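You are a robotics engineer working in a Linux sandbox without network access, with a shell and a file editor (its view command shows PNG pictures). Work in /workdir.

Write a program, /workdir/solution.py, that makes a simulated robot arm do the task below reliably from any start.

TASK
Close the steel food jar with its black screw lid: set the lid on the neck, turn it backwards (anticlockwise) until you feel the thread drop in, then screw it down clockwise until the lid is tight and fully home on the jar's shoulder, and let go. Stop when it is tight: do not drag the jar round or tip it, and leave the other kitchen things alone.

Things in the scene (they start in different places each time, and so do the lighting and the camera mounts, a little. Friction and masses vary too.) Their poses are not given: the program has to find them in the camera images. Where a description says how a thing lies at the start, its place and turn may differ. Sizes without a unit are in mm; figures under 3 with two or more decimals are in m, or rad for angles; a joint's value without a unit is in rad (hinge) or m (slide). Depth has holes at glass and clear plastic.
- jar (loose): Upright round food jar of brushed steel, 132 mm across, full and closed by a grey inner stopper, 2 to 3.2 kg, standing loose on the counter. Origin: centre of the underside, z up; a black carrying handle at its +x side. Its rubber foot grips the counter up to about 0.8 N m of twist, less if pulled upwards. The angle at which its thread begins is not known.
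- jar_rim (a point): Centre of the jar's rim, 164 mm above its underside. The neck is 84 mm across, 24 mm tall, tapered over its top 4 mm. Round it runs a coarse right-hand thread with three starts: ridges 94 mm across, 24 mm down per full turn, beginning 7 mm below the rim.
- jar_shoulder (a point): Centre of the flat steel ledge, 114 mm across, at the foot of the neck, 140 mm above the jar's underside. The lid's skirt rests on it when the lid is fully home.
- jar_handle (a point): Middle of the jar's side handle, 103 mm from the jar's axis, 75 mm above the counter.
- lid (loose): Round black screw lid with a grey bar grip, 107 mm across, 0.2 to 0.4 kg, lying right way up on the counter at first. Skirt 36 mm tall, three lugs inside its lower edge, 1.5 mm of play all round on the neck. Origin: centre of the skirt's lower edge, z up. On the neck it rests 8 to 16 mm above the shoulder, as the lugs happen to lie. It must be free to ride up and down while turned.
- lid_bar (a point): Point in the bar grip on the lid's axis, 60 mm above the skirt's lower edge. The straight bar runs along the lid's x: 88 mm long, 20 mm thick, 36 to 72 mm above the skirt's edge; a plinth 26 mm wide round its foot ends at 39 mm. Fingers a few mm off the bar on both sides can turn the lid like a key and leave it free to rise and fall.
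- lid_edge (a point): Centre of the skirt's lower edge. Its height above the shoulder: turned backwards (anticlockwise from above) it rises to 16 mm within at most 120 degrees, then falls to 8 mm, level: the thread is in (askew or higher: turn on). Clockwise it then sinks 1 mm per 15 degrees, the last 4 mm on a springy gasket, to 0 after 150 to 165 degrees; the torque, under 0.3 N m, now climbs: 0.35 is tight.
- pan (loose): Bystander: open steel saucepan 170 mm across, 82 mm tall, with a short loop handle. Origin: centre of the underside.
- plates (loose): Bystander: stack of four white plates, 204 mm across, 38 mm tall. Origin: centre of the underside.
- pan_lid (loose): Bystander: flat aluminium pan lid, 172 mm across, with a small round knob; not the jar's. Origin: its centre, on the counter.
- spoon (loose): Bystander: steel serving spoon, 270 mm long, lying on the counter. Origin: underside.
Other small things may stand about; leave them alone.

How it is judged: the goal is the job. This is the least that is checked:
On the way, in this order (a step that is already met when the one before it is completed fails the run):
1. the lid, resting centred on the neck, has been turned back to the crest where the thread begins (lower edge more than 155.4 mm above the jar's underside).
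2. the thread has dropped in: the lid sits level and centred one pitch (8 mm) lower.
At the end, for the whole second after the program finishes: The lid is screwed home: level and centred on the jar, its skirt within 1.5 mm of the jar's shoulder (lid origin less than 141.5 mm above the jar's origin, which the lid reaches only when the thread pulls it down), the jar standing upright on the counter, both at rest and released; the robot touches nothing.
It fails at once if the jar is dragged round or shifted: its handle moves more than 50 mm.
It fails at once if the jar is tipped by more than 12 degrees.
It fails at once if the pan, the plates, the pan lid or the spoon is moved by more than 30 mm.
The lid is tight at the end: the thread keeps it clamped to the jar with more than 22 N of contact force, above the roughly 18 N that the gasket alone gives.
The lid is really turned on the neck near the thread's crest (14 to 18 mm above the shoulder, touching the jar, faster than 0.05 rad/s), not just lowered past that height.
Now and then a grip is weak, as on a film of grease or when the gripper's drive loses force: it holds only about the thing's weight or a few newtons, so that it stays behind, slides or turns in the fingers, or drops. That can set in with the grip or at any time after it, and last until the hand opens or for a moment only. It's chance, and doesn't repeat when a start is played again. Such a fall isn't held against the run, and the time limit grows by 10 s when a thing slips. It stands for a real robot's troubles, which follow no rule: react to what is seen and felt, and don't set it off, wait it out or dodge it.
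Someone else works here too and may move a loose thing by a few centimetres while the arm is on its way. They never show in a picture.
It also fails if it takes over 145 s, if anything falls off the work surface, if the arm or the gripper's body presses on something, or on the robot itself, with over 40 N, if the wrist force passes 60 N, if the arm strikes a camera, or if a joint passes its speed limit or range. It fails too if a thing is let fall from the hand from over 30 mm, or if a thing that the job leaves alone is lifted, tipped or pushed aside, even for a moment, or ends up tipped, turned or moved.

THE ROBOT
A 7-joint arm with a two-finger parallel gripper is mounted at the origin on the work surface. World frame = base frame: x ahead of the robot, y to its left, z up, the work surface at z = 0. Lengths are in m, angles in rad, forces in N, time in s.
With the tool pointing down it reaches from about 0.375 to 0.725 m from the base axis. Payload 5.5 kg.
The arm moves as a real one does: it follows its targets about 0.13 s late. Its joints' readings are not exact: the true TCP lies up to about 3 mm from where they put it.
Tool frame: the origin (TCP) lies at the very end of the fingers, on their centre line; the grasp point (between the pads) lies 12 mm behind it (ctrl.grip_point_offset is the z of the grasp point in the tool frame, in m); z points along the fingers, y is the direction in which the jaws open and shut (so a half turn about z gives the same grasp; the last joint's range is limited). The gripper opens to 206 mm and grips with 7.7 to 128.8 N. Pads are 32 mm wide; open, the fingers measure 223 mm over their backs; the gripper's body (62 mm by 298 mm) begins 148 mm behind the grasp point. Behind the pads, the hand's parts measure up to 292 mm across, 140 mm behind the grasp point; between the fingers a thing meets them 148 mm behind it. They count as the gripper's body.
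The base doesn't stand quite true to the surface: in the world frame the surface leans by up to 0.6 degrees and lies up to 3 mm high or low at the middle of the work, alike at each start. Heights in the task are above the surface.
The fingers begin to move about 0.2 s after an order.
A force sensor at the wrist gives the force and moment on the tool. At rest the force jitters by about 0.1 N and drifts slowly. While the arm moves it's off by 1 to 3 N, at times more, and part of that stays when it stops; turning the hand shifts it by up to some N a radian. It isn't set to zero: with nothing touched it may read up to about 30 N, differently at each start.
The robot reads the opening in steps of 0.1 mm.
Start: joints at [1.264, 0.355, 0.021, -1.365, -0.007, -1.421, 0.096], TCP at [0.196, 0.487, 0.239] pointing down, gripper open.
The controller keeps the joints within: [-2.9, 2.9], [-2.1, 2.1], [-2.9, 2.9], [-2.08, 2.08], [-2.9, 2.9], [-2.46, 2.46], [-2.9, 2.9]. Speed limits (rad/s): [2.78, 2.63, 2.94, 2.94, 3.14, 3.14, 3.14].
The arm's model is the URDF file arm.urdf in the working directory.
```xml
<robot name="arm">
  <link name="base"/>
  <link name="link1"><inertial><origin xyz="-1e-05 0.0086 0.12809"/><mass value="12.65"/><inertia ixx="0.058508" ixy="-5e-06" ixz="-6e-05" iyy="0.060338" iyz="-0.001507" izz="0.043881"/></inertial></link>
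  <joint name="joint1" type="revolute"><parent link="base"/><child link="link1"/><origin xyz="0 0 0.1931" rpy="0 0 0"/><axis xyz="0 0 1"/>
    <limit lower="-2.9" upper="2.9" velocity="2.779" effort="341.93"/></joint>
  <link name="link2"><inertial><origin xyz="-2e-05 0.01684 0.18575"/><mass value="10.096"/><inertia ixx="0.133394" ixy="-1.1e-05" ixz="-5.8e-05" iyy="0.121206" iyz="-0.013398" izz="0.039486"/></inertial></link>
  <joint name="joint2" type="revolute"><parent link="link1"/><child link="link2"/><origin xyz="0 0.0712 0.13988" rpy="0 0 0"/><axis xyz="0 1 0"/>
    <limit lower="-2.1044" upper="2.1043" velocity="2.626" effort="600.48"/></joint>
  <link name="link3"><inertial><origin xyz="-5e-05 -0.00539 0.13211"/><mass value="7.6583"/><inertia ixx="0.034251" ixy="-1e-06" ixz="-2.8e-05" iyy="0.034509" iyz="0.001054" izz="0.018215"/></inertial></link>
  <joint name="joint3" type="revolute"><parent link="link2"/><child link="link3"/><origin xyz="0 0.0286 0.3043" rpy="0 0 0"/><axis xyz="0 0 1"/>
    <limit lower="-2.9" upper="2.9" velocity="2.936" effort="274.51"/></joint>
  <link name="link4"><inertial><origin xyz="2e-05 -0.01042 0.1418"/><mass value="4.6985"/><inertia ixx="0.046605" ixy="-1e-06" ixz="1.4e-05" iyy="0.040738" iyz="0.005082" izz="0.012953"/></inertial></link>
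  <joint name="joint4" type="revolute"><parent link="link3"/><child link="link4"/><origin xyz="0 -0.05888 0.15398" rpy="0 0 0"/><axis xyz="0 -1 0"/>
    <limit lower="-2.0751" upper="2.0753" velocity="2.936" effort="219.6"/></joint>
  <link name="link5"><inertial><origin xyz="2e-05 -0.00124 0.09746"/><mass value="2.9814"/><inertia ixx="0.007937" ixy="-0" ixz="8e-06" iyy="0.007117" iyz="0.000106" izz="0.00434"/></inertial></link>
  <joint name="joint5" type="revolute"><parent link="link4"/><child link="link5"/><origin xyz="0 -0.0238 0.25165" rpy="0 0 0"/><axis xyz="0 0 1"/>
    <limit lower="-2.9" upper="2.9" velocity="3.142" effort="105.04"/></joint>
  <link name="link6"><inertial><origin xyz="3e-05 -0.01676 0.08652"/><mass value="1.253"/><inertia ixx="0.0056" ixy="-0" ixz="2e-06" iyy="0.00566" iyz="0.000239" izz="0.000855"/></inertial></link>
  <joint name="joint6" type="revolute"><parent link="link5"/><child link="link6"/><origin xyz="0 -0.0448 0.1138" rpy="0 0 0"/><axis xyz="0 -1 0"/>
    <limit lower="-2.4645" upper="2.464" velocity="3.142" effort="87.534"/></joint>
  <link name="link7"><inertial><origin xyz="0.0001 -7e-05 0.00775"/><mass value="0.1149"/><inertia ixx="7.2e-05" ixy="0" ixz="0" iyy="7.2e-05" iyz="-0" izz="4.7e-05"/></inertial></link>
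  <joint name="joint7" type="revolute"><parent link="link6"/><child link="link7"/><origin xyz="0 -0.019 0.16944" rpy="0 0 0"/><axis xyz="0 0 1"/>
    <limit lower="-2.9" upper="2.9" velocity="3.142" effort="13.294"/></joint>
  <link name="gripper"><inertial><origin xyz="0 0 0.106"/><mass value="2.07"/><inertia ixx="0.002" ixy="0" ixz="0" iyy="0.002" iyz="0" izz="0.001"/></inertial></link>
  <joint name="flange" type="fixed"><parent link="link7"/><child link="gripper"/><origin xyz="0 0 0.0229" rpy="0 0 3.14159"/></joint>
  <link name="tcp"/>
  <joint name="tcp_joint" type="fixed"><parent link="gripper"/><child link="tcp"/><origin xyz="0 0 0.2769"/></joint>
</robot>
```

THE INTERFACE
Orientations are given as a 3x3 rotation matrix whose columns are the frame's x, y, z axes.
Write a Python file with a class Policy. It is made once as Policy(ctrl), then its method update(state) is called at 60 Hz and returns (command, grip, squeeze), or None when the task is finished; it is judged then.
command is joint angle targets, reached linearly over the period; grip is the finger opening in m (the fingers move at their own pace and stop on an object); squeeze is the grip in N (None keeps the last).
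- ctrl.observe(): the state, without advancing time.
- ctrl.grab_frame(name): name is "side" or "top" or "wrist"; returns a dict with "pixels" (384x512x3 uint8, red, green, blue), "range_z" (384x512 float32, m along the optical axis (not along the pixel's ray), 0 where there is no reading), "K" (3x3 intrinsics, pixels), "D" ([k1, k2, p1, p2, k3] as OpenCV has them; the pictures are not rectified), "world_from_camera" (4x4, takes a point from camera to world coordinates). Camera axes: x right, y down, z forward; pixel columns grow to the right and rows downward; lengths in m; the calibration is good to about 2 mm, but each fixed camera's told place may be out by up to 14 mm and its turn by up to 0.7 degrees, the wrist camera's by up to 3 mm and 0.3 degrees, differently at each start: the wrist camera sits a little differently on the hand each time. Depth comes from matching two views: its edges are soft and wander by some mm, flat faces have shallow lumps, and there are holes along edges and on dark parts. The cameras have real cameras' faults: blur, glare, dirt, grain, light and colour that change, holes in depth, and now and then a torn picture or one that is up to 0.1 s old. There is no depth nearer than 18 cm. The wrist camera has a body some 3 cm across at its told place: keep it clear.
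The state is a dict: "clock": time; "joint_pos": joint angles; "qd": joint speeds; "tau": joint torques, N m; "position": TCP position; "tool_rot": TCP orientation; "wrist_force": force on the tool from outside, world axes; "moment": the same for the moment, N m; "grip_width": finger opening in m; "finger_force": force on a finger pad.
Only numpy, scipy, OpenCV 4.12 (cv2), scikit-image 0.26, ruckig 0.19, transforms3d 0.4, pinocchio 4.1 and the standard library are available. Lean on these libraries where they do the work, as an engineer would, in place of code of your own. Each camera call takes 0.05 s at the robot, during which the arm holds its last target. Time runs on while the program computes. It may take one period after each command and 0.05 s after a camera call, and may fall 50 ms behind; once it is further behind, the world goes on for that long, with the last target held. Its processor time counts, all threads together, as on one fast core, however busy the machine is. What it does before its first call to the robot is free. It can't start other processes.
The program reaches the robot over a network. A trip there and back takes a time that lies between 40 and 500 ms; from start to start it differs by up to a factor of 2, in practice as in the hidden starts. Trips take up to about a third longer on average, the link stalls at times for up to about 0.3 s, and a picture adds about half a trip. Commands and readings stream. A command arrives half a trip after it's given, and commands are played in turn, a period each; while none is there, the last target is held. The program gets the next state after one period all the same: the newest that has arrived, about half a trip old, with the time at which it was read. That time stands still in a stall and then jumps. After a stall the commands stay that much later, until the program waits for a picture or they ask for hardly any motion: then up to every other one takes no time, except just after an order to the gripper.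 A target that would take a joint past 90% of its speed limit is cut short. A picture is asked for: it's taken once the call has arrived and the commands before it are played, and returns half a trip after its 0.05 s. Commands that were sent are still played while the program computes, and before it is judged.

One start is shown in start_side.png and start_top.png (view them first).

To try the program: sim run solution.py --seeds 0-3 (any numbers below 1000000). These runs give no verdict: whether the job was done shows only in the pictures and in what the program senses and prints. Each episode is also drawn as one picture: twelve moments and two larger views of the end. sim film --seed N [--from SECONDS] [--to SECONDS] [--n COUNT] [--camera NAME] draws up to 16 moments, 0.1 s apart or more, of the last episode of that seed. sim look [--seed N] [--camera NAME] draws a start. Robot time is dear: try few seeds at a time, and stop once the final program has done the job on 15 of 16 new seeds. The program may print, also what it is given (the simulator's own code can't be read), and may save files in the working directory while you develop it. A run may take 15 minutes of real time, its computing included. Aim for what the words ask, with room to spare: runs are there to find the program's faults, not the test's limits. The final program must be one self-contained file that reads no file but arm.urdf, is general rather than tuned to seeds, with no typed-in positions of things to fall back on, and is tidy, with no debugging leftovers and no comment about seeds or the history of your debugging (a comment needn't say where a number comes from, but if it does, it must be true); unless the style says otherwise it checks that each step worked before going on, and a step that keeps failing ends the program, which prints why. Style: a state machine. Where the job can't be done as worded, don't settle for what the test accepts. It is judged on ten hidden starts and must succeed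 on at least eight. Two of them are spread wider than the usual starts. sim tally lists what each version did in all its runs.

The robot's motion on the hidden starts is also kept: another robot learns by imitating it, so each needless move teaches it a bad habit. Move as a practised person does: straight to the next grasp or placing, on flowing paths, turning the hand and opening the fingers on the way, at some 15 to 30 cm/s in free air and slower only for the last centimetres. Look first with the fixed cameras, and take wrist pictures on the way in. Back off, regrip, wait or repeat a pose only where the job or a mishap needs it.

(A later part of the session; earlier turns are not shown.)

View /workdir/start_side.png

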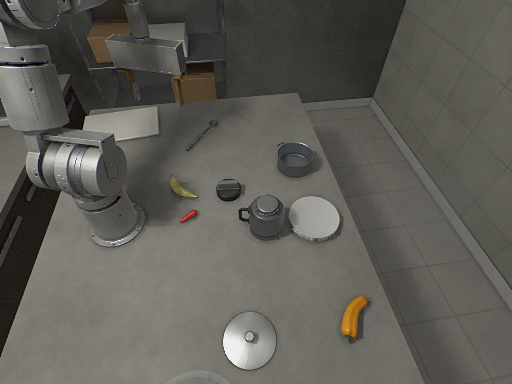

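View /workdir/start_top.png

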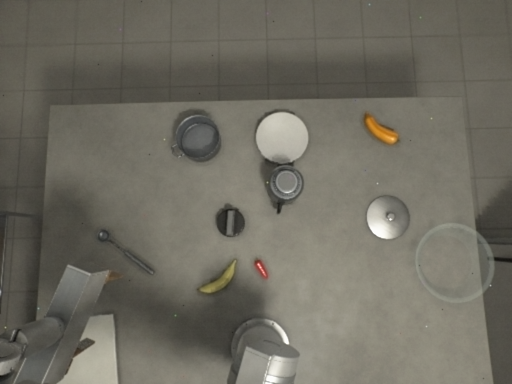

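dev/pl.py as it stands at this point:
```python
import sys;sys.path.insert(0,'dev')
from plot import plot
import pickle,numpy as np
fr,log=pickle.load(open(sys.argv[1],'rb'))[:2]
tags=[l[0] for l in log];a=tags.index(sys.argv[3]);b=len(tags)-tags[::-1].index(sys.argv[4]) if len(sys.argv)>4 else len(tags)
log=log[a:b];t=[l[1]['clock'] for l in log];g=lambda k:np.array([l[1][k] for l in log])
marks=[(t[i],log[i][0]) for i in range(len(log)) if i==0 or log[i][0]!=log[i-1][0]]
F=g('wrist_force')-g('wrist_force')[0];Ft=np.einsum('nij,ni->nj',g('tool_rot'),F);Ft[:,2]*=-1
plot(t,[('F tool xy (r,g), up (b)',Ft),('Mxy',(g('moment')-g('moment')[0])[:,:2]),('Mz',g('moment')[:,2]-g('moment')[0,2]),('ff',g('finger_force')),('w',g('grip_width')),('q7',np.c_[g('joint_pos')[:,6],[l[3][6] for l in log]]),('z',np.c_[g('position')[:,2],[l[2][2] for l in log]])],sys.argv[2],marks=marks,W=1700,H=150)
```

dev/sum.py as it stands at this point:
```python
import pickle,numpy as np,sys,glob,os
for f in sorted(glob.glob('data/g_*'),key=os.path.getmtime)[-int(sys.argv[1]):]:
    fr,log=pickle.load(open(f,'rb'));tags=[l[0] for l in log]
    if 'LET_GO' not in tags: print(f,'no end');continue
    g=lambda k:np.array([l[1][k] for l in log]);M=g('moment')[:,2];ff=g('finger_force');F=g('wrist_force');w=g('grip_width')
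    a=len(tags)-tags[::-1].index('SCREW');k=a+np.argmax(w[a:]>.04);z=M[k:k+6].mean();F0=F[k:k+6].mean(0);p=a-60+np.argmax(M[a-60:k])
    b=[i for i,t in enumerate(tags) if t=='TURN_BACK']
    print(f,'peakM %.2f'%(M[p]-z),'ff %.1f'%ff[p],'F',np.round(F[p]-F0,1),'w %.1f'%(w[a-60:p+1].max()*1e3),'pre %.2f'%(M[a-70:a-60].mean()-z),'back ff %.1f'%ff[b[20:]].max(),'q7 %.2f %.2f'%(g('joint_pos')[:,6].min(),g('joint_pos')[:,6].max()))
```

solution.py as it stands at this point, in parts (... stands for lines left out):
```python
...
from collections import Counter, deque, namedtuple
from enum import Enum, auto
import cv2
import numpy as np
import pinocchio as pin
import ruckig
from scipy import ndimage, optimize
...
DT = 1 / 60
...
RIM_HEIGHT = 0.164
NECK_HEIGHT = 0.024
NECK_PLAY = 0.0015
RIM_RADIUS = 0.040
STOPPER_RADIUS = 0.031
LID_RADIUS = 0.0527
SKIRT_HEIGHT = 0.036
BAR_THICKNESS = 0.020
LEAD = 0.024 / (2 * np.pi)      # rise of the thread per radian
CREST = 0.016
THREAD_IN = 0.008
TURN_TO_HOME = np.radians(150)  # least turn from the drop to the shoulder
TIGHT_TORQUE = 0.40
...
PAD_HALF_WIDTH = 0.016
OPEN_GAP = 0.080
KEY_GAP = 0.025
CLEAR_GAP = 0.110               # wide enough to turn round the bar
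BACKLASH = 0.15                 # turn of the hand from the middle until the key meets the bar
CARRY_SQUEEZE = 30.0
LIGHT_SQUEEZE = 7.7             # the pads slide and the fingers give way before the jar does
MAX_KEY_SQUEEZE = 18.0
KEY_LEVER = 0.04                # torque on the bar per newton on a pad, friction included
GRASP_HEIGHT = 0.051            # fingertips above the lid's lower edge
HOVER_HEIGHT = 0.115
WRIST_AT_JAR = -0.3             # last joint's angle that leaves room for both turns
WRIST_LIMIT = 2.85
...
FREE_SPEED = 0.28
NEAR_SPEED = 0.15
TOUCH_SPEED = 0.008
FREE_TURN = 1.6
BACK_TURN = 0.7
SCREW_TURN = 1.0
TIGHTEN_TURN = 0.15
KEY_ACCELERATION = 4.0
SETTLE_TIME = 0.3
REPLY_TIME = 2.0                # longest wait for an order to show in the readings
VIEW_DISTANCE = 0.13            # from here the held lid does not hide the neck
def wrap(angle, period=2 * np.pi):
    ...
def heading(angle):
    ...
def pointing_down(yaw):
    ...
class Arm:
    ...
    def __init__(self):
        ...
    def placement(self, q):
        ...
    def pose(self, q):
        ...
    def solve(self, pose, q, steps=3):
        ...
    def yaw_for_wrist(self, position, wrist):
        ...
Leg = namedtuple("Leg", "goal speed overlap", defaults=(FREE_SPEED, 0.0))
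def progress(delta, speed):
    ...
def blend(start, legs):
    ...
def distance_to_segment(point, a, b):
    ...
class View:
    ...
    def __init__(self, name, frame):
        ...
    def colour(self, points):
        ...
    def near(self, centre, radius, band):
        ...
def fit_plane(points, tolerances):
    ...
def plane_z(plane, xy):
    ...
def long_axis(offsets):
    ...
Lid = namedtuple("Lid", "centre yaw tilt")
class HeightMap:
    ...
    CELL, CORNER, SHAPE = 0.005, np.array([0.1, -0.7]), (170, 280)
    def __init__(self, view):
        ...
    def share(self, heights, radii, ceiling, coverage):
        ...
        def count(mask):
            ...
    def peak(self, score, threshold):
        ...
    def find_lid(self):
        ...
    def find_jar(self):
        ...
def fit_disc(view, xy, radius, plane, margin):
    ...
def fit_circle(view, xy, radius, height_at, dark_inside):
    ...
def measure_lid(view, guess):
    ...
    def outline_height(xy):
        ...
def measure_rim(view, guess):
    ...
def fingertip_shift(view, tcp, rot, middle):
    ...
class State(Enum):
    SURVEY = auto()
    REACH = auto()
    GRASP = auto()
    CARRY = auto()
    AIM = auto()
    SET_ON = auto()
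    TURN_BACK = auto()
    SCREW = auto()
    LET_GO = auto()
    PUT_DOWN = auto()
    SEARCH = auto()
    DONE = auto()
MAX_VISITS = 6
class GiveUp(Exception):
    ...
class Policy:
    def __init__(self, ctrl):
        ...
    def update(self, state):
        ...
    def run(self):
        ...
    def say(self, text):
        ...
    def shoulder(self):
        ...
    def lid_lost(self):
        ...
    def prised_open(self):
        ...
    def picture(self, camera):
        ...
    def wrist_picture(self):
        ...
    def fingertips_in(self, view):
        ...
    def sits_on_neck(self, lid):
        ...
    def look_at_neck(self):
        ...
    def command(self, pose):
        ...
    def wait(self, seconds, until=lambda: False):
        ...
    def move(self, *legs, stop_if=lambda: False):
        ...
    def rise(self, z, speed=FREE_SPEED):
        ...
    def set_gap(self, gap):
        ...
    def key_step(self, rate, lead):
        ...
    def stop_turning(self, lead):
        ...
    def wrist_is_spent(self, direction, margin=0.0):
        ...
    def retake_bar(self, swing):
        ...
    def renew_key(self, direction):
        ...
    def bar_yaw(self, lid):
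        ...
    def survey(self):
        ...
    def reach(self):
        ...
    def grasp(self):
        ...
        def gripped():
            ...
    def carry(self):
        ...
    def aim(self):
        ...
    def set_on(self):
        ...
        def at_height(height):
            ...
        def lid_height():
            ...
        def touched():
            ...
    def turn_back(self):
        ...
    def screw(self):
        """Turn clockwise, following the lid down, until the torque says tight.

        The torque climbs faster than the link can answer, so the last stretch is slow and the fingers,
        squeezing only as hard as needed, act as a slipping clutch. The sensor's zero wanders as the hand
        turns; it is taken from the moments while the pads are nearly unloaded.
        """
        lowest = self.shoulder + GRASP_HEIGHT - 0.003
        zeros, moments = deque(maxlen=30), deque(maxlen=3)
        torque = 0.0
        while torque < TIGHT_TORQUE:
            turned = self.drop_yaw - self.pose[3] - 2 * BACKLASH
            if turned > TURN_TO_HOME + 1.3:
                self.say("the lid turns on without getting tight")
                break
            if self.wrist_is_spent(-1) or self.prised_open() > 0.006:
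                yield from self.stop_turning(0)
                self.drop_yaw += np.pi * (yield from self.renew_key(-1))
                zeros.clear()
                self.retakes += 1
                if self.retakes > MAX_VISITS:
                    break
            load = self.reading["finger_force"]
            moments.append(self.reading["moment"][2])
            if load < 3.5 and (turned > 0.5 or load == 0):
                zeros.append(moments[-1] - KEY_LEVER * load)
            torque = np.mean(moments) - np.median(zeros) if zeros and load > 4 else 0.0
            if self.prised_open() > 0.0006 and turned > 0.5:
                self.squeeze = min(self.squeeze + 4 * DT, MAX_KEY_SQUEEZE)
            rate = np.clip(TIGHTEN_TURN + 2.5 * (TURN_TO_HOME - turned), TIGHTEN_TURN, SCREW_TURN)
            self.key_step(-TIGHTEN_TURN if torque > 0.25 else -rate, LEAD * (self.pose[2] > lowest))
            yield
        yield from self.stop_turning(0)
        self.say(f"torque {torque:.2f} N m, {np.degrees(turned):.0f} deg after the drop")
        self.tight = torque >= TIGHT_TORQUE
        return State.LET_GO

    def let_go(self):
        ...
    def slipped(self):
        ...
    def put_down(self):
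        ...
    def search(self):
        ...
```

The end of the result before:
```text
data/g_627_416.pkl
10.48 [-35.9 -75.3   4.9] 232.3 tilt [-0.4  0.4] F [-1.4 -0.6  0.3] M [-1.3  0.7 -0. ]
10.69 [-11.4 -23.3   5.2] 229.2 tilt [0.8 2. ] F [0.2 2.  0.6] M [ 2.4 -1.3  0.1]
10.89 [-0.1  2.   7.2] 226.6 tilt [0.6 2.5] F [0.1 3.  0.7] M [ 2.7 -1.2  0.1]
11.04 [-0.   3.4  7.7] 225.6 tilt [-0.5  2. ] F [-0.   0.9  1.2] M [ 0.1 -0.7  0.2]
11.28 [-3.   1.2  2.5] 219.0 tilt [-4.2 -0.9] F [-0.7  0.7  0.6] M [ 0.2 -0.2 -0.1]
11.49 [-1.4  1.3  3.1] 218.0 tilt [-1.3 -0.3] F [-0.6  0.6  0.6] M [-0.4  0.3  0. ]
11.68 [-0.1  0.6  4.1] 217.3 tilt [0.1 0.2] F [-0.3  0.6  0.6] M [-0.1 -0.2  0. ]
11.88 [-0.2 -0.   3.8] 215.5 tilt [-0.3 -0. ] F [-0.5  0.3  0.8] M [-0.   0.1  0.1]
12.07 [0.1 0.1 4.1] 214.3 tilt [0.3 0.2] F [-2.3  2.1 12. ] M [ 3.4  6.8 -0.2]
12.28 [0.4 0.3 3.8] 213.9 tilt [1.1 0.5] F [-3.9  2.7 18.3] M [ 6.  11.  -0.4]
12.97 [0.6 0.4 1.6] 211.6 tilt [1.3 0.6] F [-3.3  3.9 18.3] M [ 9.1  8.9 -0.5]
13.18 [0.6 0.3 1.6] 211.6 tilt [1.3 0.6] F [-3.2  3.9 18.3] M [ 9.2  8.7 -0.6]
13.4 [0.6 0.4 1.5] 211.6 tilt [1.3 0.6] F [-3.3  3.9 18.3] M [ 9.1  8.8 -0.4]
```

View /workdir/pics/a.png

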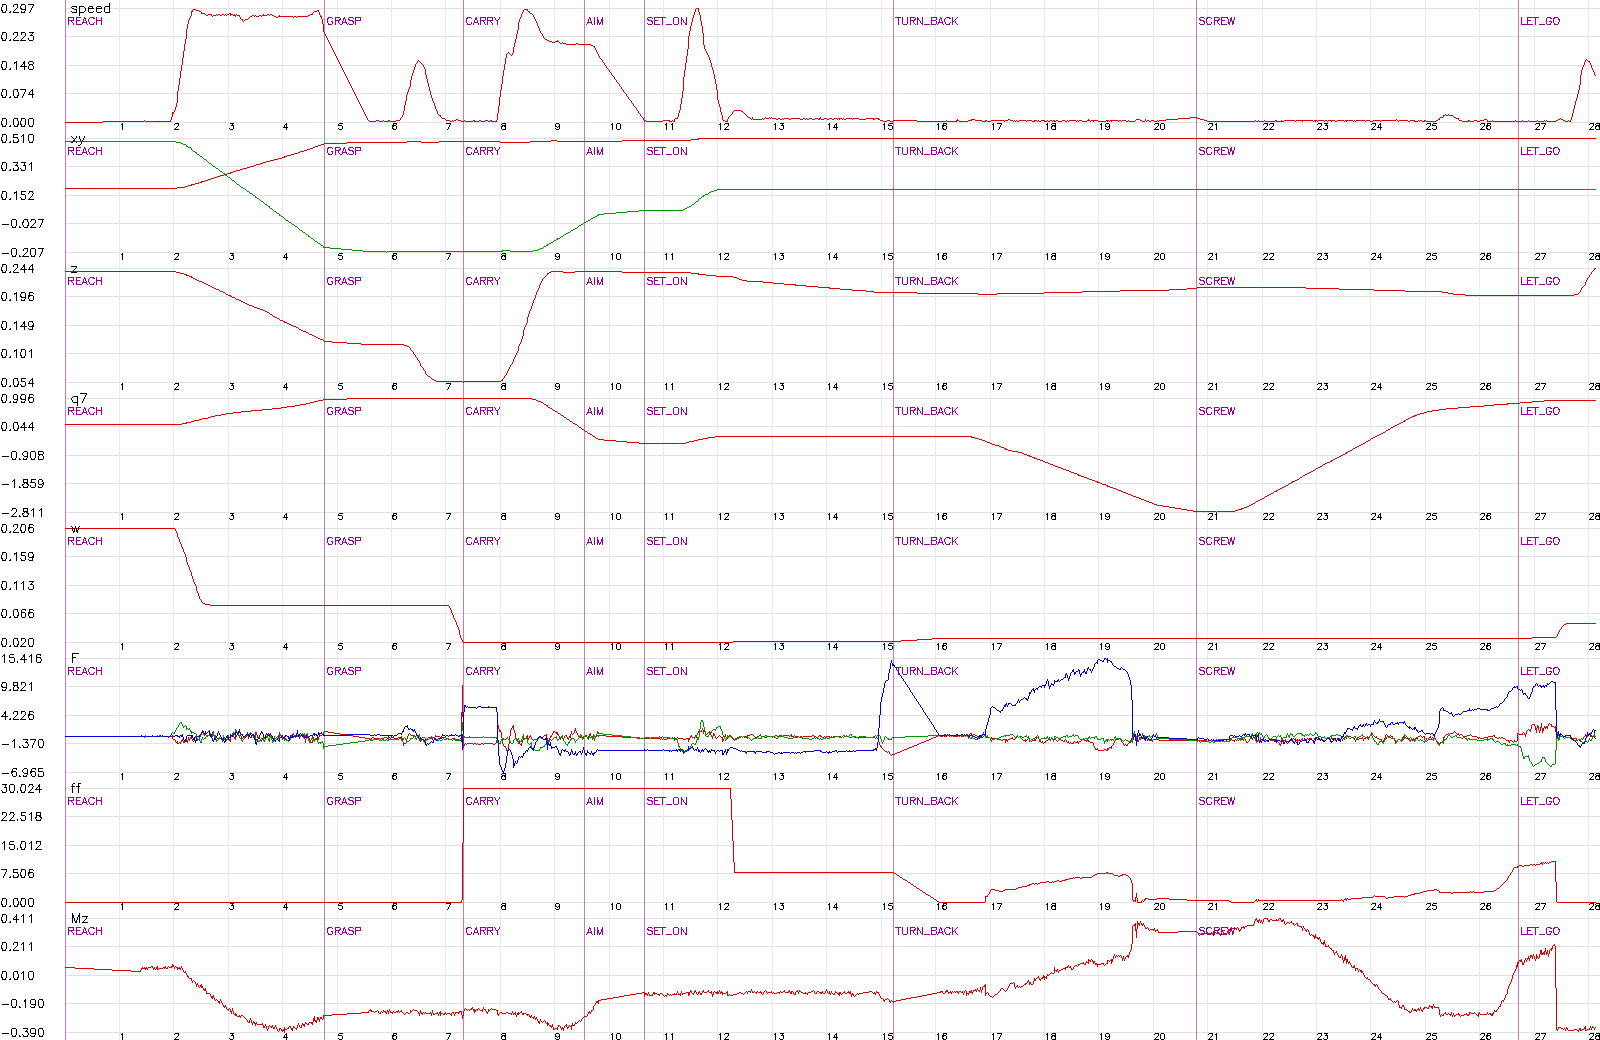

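```bash
cd /workdir; cat > dev/t9.py <<'E'
import sys;sys.path.insert(0,'.')
from solution import *
import pickle,glob
np.set_printoptions(precision=1,suppress=True,linewidth=170)
for f in sorted(glob.glob('data/g_*')):
    fr,log=pickle.load(open(f,'rb'))
    for tag,n,F,st in fr:
        if tag=='AIM':
            v=View(n,F);rim,ok=measure_rim(v,HeightMap(v).find_jar());lid=measure_lid(v,st['position']-[0,0,.05]);hang=v.eye[2]-.2574-lid.centre[2];sh=rim[2]-.024
    out=[]
    for tag,n,F,st in fr:
        if tag=='SET_ON':
            v=View(n,F);lid=measure_lid(v,st['position']-[0,0,.05]);out+=[(lid.centre[2]-sh)*1e3,(v.eye[2]-.2574-lid.centre[2])*1e3]
    L=[l[1] for l in log if l[0]=='SET_ON'][100:];Fz=np.array([s['wrist_force'][2] for s in L]);k=np.argmax(Fz-np.median(Fz[:30])>3)
    print(f,'sh %.1f hang %.1f touch %.1f'%(sh*1e3,hang*1e3,(L[k]['position'][2]-hang-sh)*1e3),'seen h, hang',np.array(out),Fz[k-3:k+14]-np.median(Fz[:30]))
E
python dev/t9.py; sim film --seed 4 --from 11.2 --to 12.9 --n 8 --camera wrist
```

```text
data/g_426_561.pkl sh 142.3 hang 51.1 touch 14.2 seen h, hang [13.8 46.8] [ 0.2  0.   2.3  4.3  5.4  6.4 10.  11.3 12.3 16.2 16.2 17.7 17.5 17.5 17.5 17.5 17.7]
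data/g_481_587.pkl sh 140.9 hang 50.4 touch 22.0 seen h, hang [12.3 44.1] [0.2 2.7 2.4 3.7 4.1 3.9 4.2 4.  4.1 4.1 4.  4.2 4.3 4.  4.  4.  4.1]
data/g_496_487.pkl sh 143.9 hang 51.3 touch 15.6 seen h, hang [15.6 46.6] [-0.2 -0.3 -0.4  3.4  8.4 10.8 12.5 16.3 17.5 17.6 17.4 17.5 17.3 17.3 17.2 17.3 17.4]
data/g_501_484.pkl sh 145.0 hang 51.0 touch 13.7 seen h, hang [13.4 46. ] [ 0.3  0.5  1.7  3.5  5.1  8.4 12.2 12.2 16.6 18.6 19.6 19.7 19.8 19.8 19.7 19.5 19.7]
data/g_503_483.pkl sh 143.7 hang 50.7 touch 8.9 seen h, hang [ 8.5 49.2] [ 0.3  1.1  2.7  3.9  5.3  9.  10.4 11.1 11.8 11.8 13.2 13.8 14.  13.9 14.2 15.  16.8]
data/g_548_427.pkl sh 142.7 hang 50.8 touch 11.4 seen h, hang [11.5 46. ] [ 0.4  0.5  0.4 12.4 16.5 18.6 18.7 18.7 18.8 18.8 18.8 18.7 18.9 19.  19.  19.  19. ]
data/g_627_416.pkl sh 140.9 hang 50.7 touch 22.9 seen h, hang [14.7 56.2 14.9 55.1] [ 0.2  0.2  2.   5.5  7.4  9.6 10.9 11.4 11.6 12.1 13.4 14.5 15.9 17.  17.6 17.8 17.7]
picture: /workdir/pics/part_1_4.png
```

```bash
cd /workdir; python dev/pl.py data/g_627_416.pkl pics/a.png SET_ON SET_ON;python dev/pl.py data/g_481_587.pkl pics/b.png SET_ON SET_ON; python -c "
import cv2,numpy as np
cv2.imwrite('pics/a.png',np.vstack([cv2.imread('pics/a.png')[[*range(0,150),*range(450,750)]],cv2.imread('pics/b.png')[[*range(0,150),*range(450,750)]]]))"
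```

View /workdir/pics/a.png

View /workdir/pics/part_1_4.png

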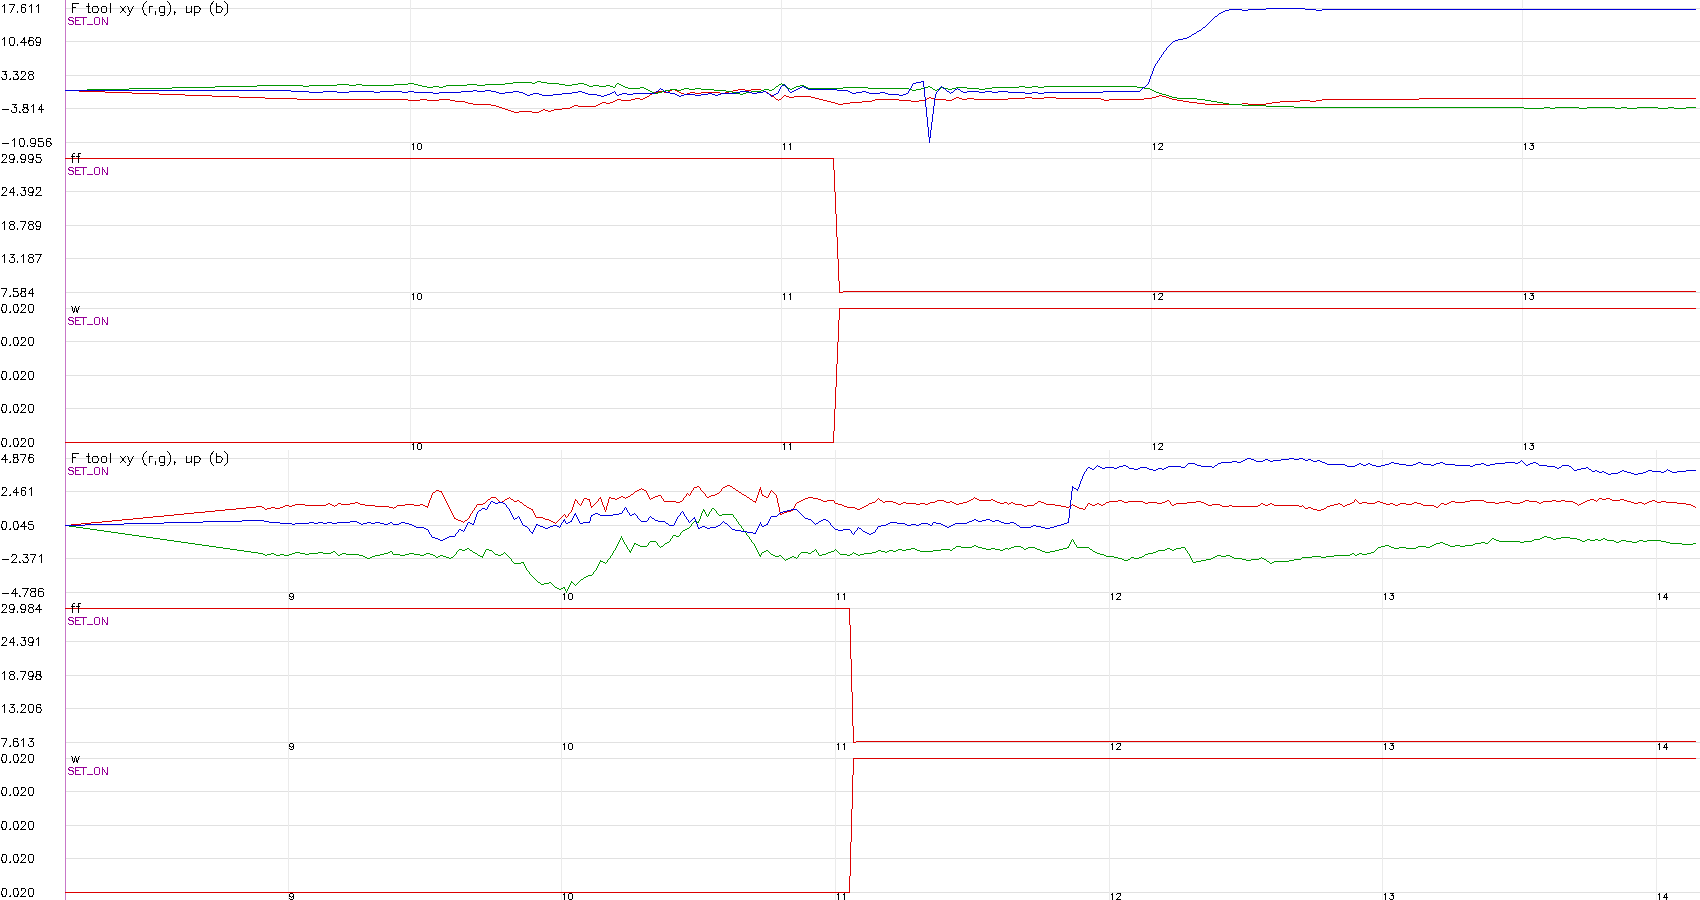

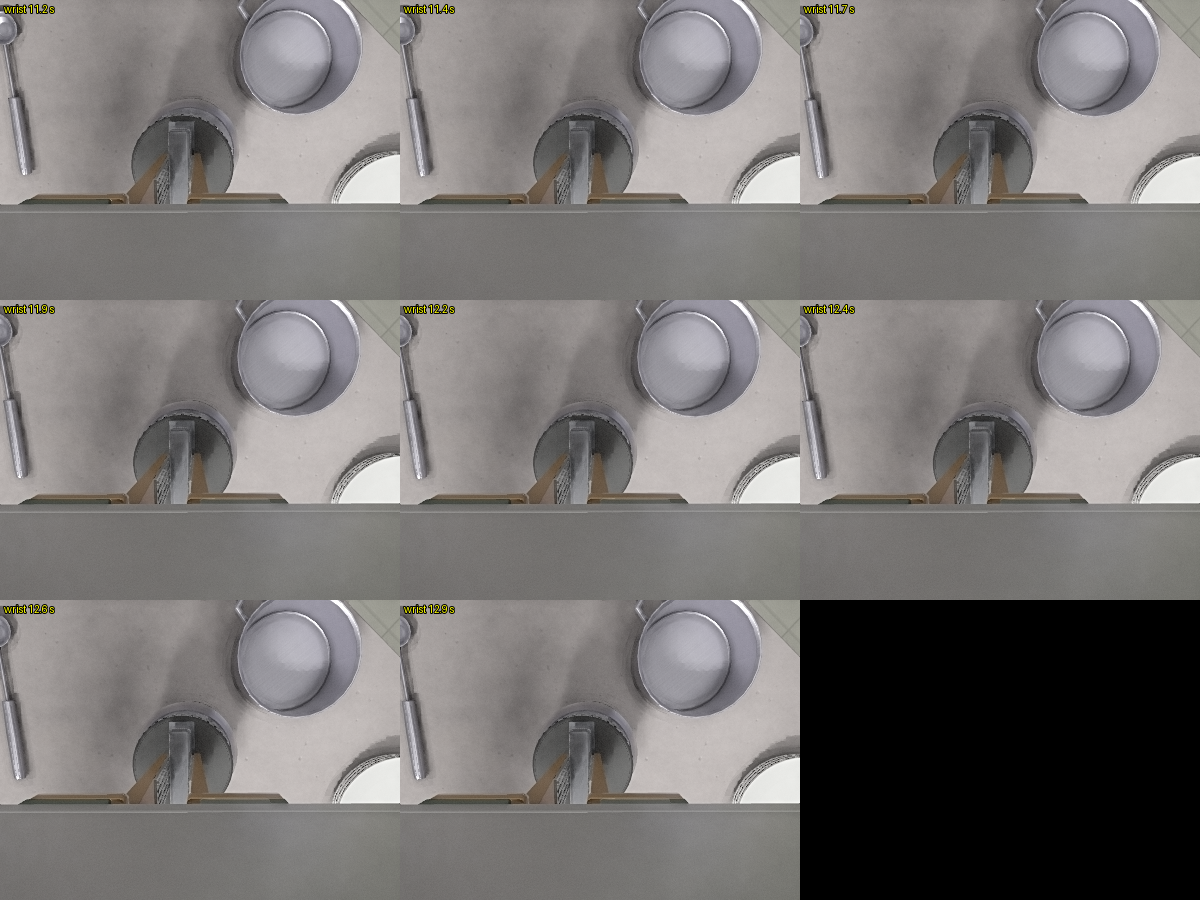

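```bash
cd /workdir; python - <<'E'
s=open('solution.py').read()
def rep(a,b):
    global s
    assert s.count(a)==1,a
    s=s.replace(a,b)
rep('''The sensor's zero wanders as the hand
        turns; it is taken from the moments while the pads are nearly unloaded.''','''The wrist sensor's zero wanders as the
        hand turns; it is followed over the last second with the help of the pad force, which has no offset.''')
rep('deque(maxlen=30), deque(maxlen=3)','deque(maxlen=60), deque(maxlen=3)')
rep('''            if load < 3.5 and (turned > 0.5 or load == 0):
                zeros.append(moments[-1] - KEY_LEVER * load)
            torque = np.mean(moments) - np.median(zeros) if zeros and load > 4 else 0.0
            if self.prised_open() > 0.0006 and turned > 0.5:
                self.squeeze = min(self.squeeze + 4 * DT, MAX_KEY_SQUEEZE)
''','''            if turned > 0.5:
                zeros.append(moments[-1] - KEY_LEVER * load)
                torque = np.mean(moments) - np.median(zeros) if load > 5.5 else KEY_LEVER * load
                if self.prised_open() > 0.0006:
                    self.squeeze = min(self.squeeze + 4 * DT, MAX_KEY_SQUEEZE)
''')
rep("if torque > 0.25 else","if torque > 0.2 else")
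open('solution.py','w').write(s)
E
cat > dev/inj.py <<'E'

_Q = Policy
class Policy(_Q):
    t0=None; done=False; mode=None
    def update(s,st):
        global WRIST_AT_JAR
        if s.mode is None and s.name:
            j,l=map(int,s.name.split('_'))
            s.mode=min(MODES,key=lambda m:abs(m[0]-j)+abs(m[1]-l))[2]; print('MODE',s.mode)
        if s.mode=='lowwrist' and s.tag=='GRASP': WRIST_AT_JAR=-2.0
        if s.mode=='highwrist' and s.tag=='GRASP': WRIST_AT_JAR=1.2
        r=super().update(st)
        if r is None: return r
        q,g,sq=r
        trig={'mid':s.tag=='CARRY' and s.pose[2]>.2,'behind':s.tag=='CARRY','over':s.tag=='SET_ON' and s.rim is not None and np.linalg.norm(s.pose[:2]-s.rim[:2])<.012}.get(s.mode,False)
        if trig and s.t0 is None: s.t0=0
        if s.t0 is not None:
            s.t0+=1
            if s.t0<(30 if s.mode=='behind' else 14): g=.03
        return q,g,sq
    def aim(s):
        r=yield from super().aim()
        if s.mode=='moved' and not s.done: s.done=True; s.rim[:2]+=[.014,-.016]
        return r
MODES=[(501,484,'mid'),(481,587,'behind'),(548,427,'moved'),(496,487,'over'),(627,416,'highwrist'),(426,561,'lowwrist')]
E
cat solution.py dev/tail.py dev/inj.py > dev/x4.py; sim run dev/x4.py --seeds 0-5; python dev/sum.py 6
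```

```text
seed 0: ran (34.08 s, 0.33 s of it while the program computed)
  peaks (forces smoothed over 0.04 s; joint_speed as a share of its limit): {'wrist_N': 17.31, 'joint_speed': 0.42}
  printed:
      0.0 s  SURVEY
      0.0 s  REACH
    MODE mid
      4.8 s  GRASP
      7.2 s  CARRY
      9.0 s  the lid slipped out of the hand
      9.0 s  SEARCH
      9.7 s  REACH
     11.9 s  GRASP
     14.2 s  CARRY
     16.2 s  AIM
     16.5 s  SET_ON
     20.3 s  lid 13.2 mm above the shoulder, 0.5 mm off the axis, tilted 0.6 deg
     21.4 s  lid 13.2 mm above the shoulder, 0.3 mm off the axis, tilted 0.7 deg
     21.4 s  TURN_BACK
     24.0 s  lid 9.0 mm above the shoulder, 1.1 mm off the axis, tilted 1.2 deg
     24.7 s  the thread dropped in, felt and seen
     24.7 s  SCREW
     30.5 s  torque 0.41 N m, 165 deg after the drop
     30.5 s  LET_GO
     31.8 s  lid -1.4 mm above the shoulder, 0.9 mm off the axis, tilted 0.7 deg
     31.8 s  done: the lid is tight and home
    log 503_487 bias [-0.0018      0.00111299  0.        ] hang [ 0.00231347  0.00168856 -0.05112525]
seed 1: ran (33.22 s, 0.33 s of it while the program computed)
  peaks (forces smoothed over 0.04 s; joint_speed as a share of its limit): {'wrist_N': 15.94, 'joint_speed': 0.32}
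  printed:
      0.0 s  SURVEY
      0.0 s  REACH
    MODE behind
      3.5 s  GRASP
      5.9 s  CARRY
      7.2 s  the lid slipped out of the hand
      7.2 s  SEARCH
      7.9 s  REACH
     10.0 s  GRASP
     12.3 s  CARRY
     14.4 s  AIM
     14.7 s  SET_ON
     19.8 s  lid 12.4 mm above the shoulder, 0.2 mm off the axis, tilted 0.9 deg
     19.8 s  TURN_BACK
     23.3 s  lid 10.2 mm above the shoulder, 0.6 mm off the axis, tilted 0.6 deg
     23.9 s  the thread dropped in, felt and seen
     23.9 s  SCREW
     29.7 s  torque 0.41 N m, 165 deg after the drop
     29.7 s  LET_GO
     31.1 s  lid -0.1 mm above the shoulder, 1.1 mm off the axis, tilted 0.8 deg
     31.1 s  done: the lid is tight and home
    log 482_587 bias [-0.0014     -0.00091743  0.        ] hang [ 0.00148765  0.00020256 -0.05068189]
seed 2: ran (50.49 s, 0.79 s of it while the program computed)
  peaks (forces smoothed over 0.04 s; joint_speed as a share of its limit): {'wrist_N': 21.55, 'joint_speed': 0.32}; upsets: ['lid was moved 19 mm at 3.2 s']
  printed:
      0.0 s  SURVEY
      0.0 s  REACH
    MODE moved
      3.8 s  GRASP
      6.1 s  CARRY
      7.7 s  AIM
      8.0 s  SET_ON
     11.5 s  lid 18.1 mm above the shoulder, 6.5 mm off the axis, tilted 5.9 deg
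     12.5 s  lid 12.4 mm above the shoulder, 11.3 mm off the axis, tilted 11.8 deg
     13.3 s  lid 12.9 mm above the shoulder, 11.1 mm off the axis, tilted 11.0 deg
     13.3 s  the lid does not sit round the neck
     13.3 s  SEARCH
     15.1 s  REACH
     16.4 s  GRASP
     16.4 s  lid 11.6 mm above the shoulder, 11.7 mm off the axis, tilted 11.0 deg
     18.6 s  CARRY
     19.8 s  AIM
     21.5 s  the lid has turned in the fingers
     21.5 s  PUT_DOWN
     25.4 s  SEARCH
     26.6 s  REACH
     27.7 s  GRASP
     29.9 s  CARRY
     31.5 s  AIM
     31.8 s  SET_ON
     37.0 s  lid 10.9 mm above the shoulder, 0.0 mm off the axis, tilted 0.8 deg
     37.0 s  TURN_BACK
     40.6 s  lid 9.2 mm above the shoulder, 0.7 mm off the axis, tilted 0.6 deg
     41.1 s  the thread dropped in, felt and seen
     41.1 s  SCREW
     47.0 s  torque 0.40 N m, 166 deg after the drop
     47.0 s  LET_GO
     48.4 s  lid -1.0 mm above the shoulder, 0.6 mm off the axis, tilted 0.5 deg
     48.4 s  done: the lid is tight and home
    log 547_428 bias [-0.0014      0.00224095  0.        ] hang [ 0.0002163   0.00019096 -0.05098885]
seed 3: stopped at 9.80 s: the force at the wrist passed 60 N (9.8 s, 0.2 s of it while the program computed)
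  peaks (forces smoothed over 0.04 s; joint_speed as a share of its limit): {'wrist_N': 60.48, 'joint_speed': 0.59}; upsets: ['lid was moved 25 mm at 2.4 s']
  printed:
      0.0 s  SURVEY
      0.0 s  REACH
    MODE over
      3.4 s  GRASP
      5.8 s  CARRY
      7.3 s  AIM
      7.6 s  SET_ON
seed 4: ran (33.52 s, 0.33 s of it while the program computed)
  peaks (forces smoothed over 0.04 s; joint_speed as a share of its limit): {'wrist_N': 17.36, 'joint_speed': 0.39}
  printed:
      0.0 s  SURVEY
      0.0 s  REACH
    MODE highwrist
      4.3 s  GRASP
      6.6 s  CARRY
      7.4 s  the lid slipped out of the hand
      7.4 s  SEARCH
      8.2 s  REACH
      9.7 s  GRASP
     12.0 s  CARRY
     14.3 s  AIM
     14.6 s  SET_ON
     19.9 s  lid 9.2 mm above the shoulder, 0.4 mm off the axis, tilted 0.8 deg
     19.9 s  TURN_BACK
     24.0 s  lid 8.8 mm above the shoulder, 2.8 mm off the axis, tilted 1.0 deg
     24.5 s  the thread dropped in, felt and seen
     24.5 s  SCREW
     30.1 s  torque 0.41 N m, 165 deg after the drop
     30.1 s  LET_GO
     31.5 s  lid -1.1 mm above the shoulder, 0.7 mm off the axis, tilted 0.7 deg
     31.5 s  done: the lid is tight and home
    log 627_416 bias [0.001      0.00172873 0.        ] hang [-0.00086738  0.00086184 -0.05165776]
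seed 5: ran (38.18 s, 0.31 s of it while the program computed)
  peaks (forces smoothed over 0.04 s; joint_speed as a share of its limit): {'wrist_N': 17.22, 'joint_speed': 0.51}
  printed:
      0.0 s  SURVEY
      0.0 s  REACH
    MODE lowwrist
      3.7 s  GRASP
      6.0 s  CARRY
      8.6 s  AIM
      8.9 s  SET_ON
     12.1 s  lid 14.4 mm above the shoulder, 0.5 mm off the axis, tilted 0.9 deg
     13.1 s  lid 12.7 mm above the shoulder, 1.3 mm off the axis, tilted 0.8 deg
     13.1 s  TURN_BACK
     16.0 s  lid 15.0 mm above the shoulder, 2.2 mm off the axis, tilted 0.4 deg
     16.6 s  the thread is not in yet
     16.6 s  the wrist is at the end of its range: taking the bar half a turn earlier
     21.4 s  TURN_BACK
     23.0 s  lid 9.8 mm above the shoulder, 1.0 mm off the axis, tilted 0.6 deg
     23.6 s  the thread dropped in, felt and seen
     23.6 s  SCREW
     27.0 s  the wrist is at the end of its range: taking the bar half a turn earlier
     34.7 s  torque 0.40 N m, 167 deg after the drop
     34.7 s  LET_GO
     36.1 s  lid 0.0 mm above the shoulder, 0.8 mm off the axis, tilted 0.7 deg
     36.1 s  done: the lid is tight and home
    log 426_561 bias [0.0036     0.00249888 0.        ] hang [-0.00022592 -0.00401936 -0.05131307]
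seed 0 drawn, picture: /workdir/pics/film_25_0.png
seed 1 drawn, picture: /workdir/pics/film_25_1.png
seed 2 drawn, picture: /workdir/pics/film_25_2.png
seed 3 drawn, picture: /workdir/pics/film_25_3.png
seed 4 drawn, picture: /workdir/pics/film_25_4.png
seed 5 drawn, picture: /workdir/pics/film_25_5.png
6 run
data/g_503_483.pkl peakM 0.60 ff 10.7 F [ 1.8 -5.3 10.6] w 27.8 pre 0.10 back ff 7.7 q7 -2.81 1.00
data/g_482_587.pkl peakM 0.60 ff 10.9 F [-4.1 -3.7 11.7] w 27.8 pre 0.06 back ff 6.2 q7 -2.01 1.59
data/g_503_487.pkl peakM 0.55 ff 10.8 F [-4.2  0.9 15.6] w 27.9 pre 0.17 back ff 3.2 q7 -1.33 2.37
data/g_547_428.pkl peakM 0.58 ff 10.7 F [-1.  -0.8 11.6] w 27.6 pre 0.07 back ff 8.4 q7 -2.10 1.60
data/g_627_416.pkl peakM 0.56 ff 10.4 F [1.  0.1 9.3] w 26.6 pre 0.09 back ff 8.3 q7 -0.97 2.59
data/g_426_561.pkl peakM 0.60 ff 11.1 F [-0.7  1.5 10. ] w 27.6 pre 0.18 back ff 8.2 q7 -2.85 2.85
```

```bash
cd /workdir; sim film --seed 3 --from 8.8 --to 9.8 --n 8 --camera wrist; python dev/pl.py data/g_503_487.pkl pics/a.png SET_ON SET_ON;python dev/pl.py data/g_426_561.pkl pics/b.png SET_ON SET_ON; python dev/pl.py data/g_627_416.pkl pics/c.png GRASP SEARCH; python -c "
import cv2,numpy as np
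cv2.imwrite('pics/a.png',np.vstack([cv2.imread('pics/%s.png'%k)[[*range(0,150),*range(450,600),*range(900,1050)]] for k in 'abc']))"; ls -t pics | head -5
```

View /workdir/pics/a.png

```text
picture: /workdir/pics/part_2_3.png
a.png
c.png
b.png
part_2_3.png
film_25_5.png
```

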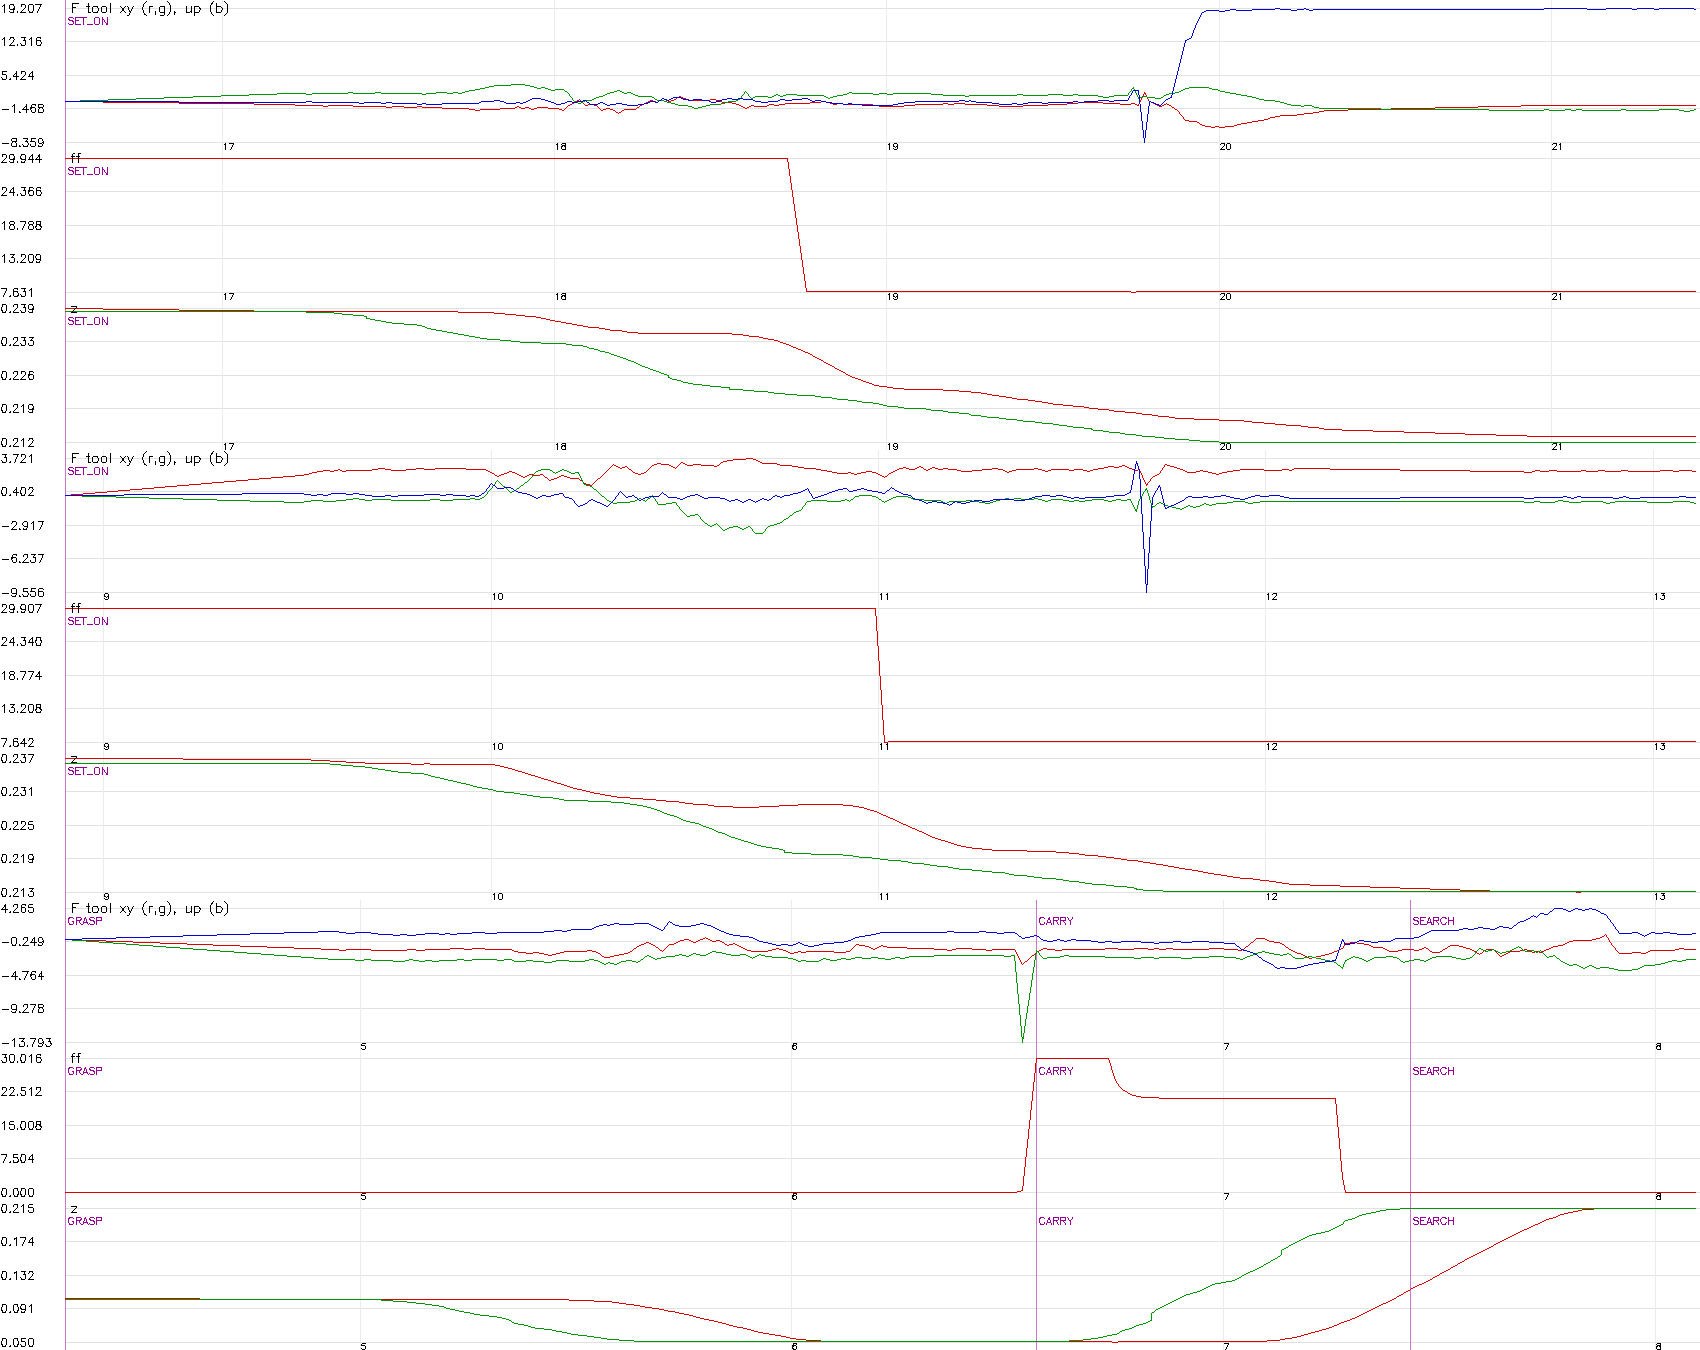

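View /workdir/pics/part_2_3.png

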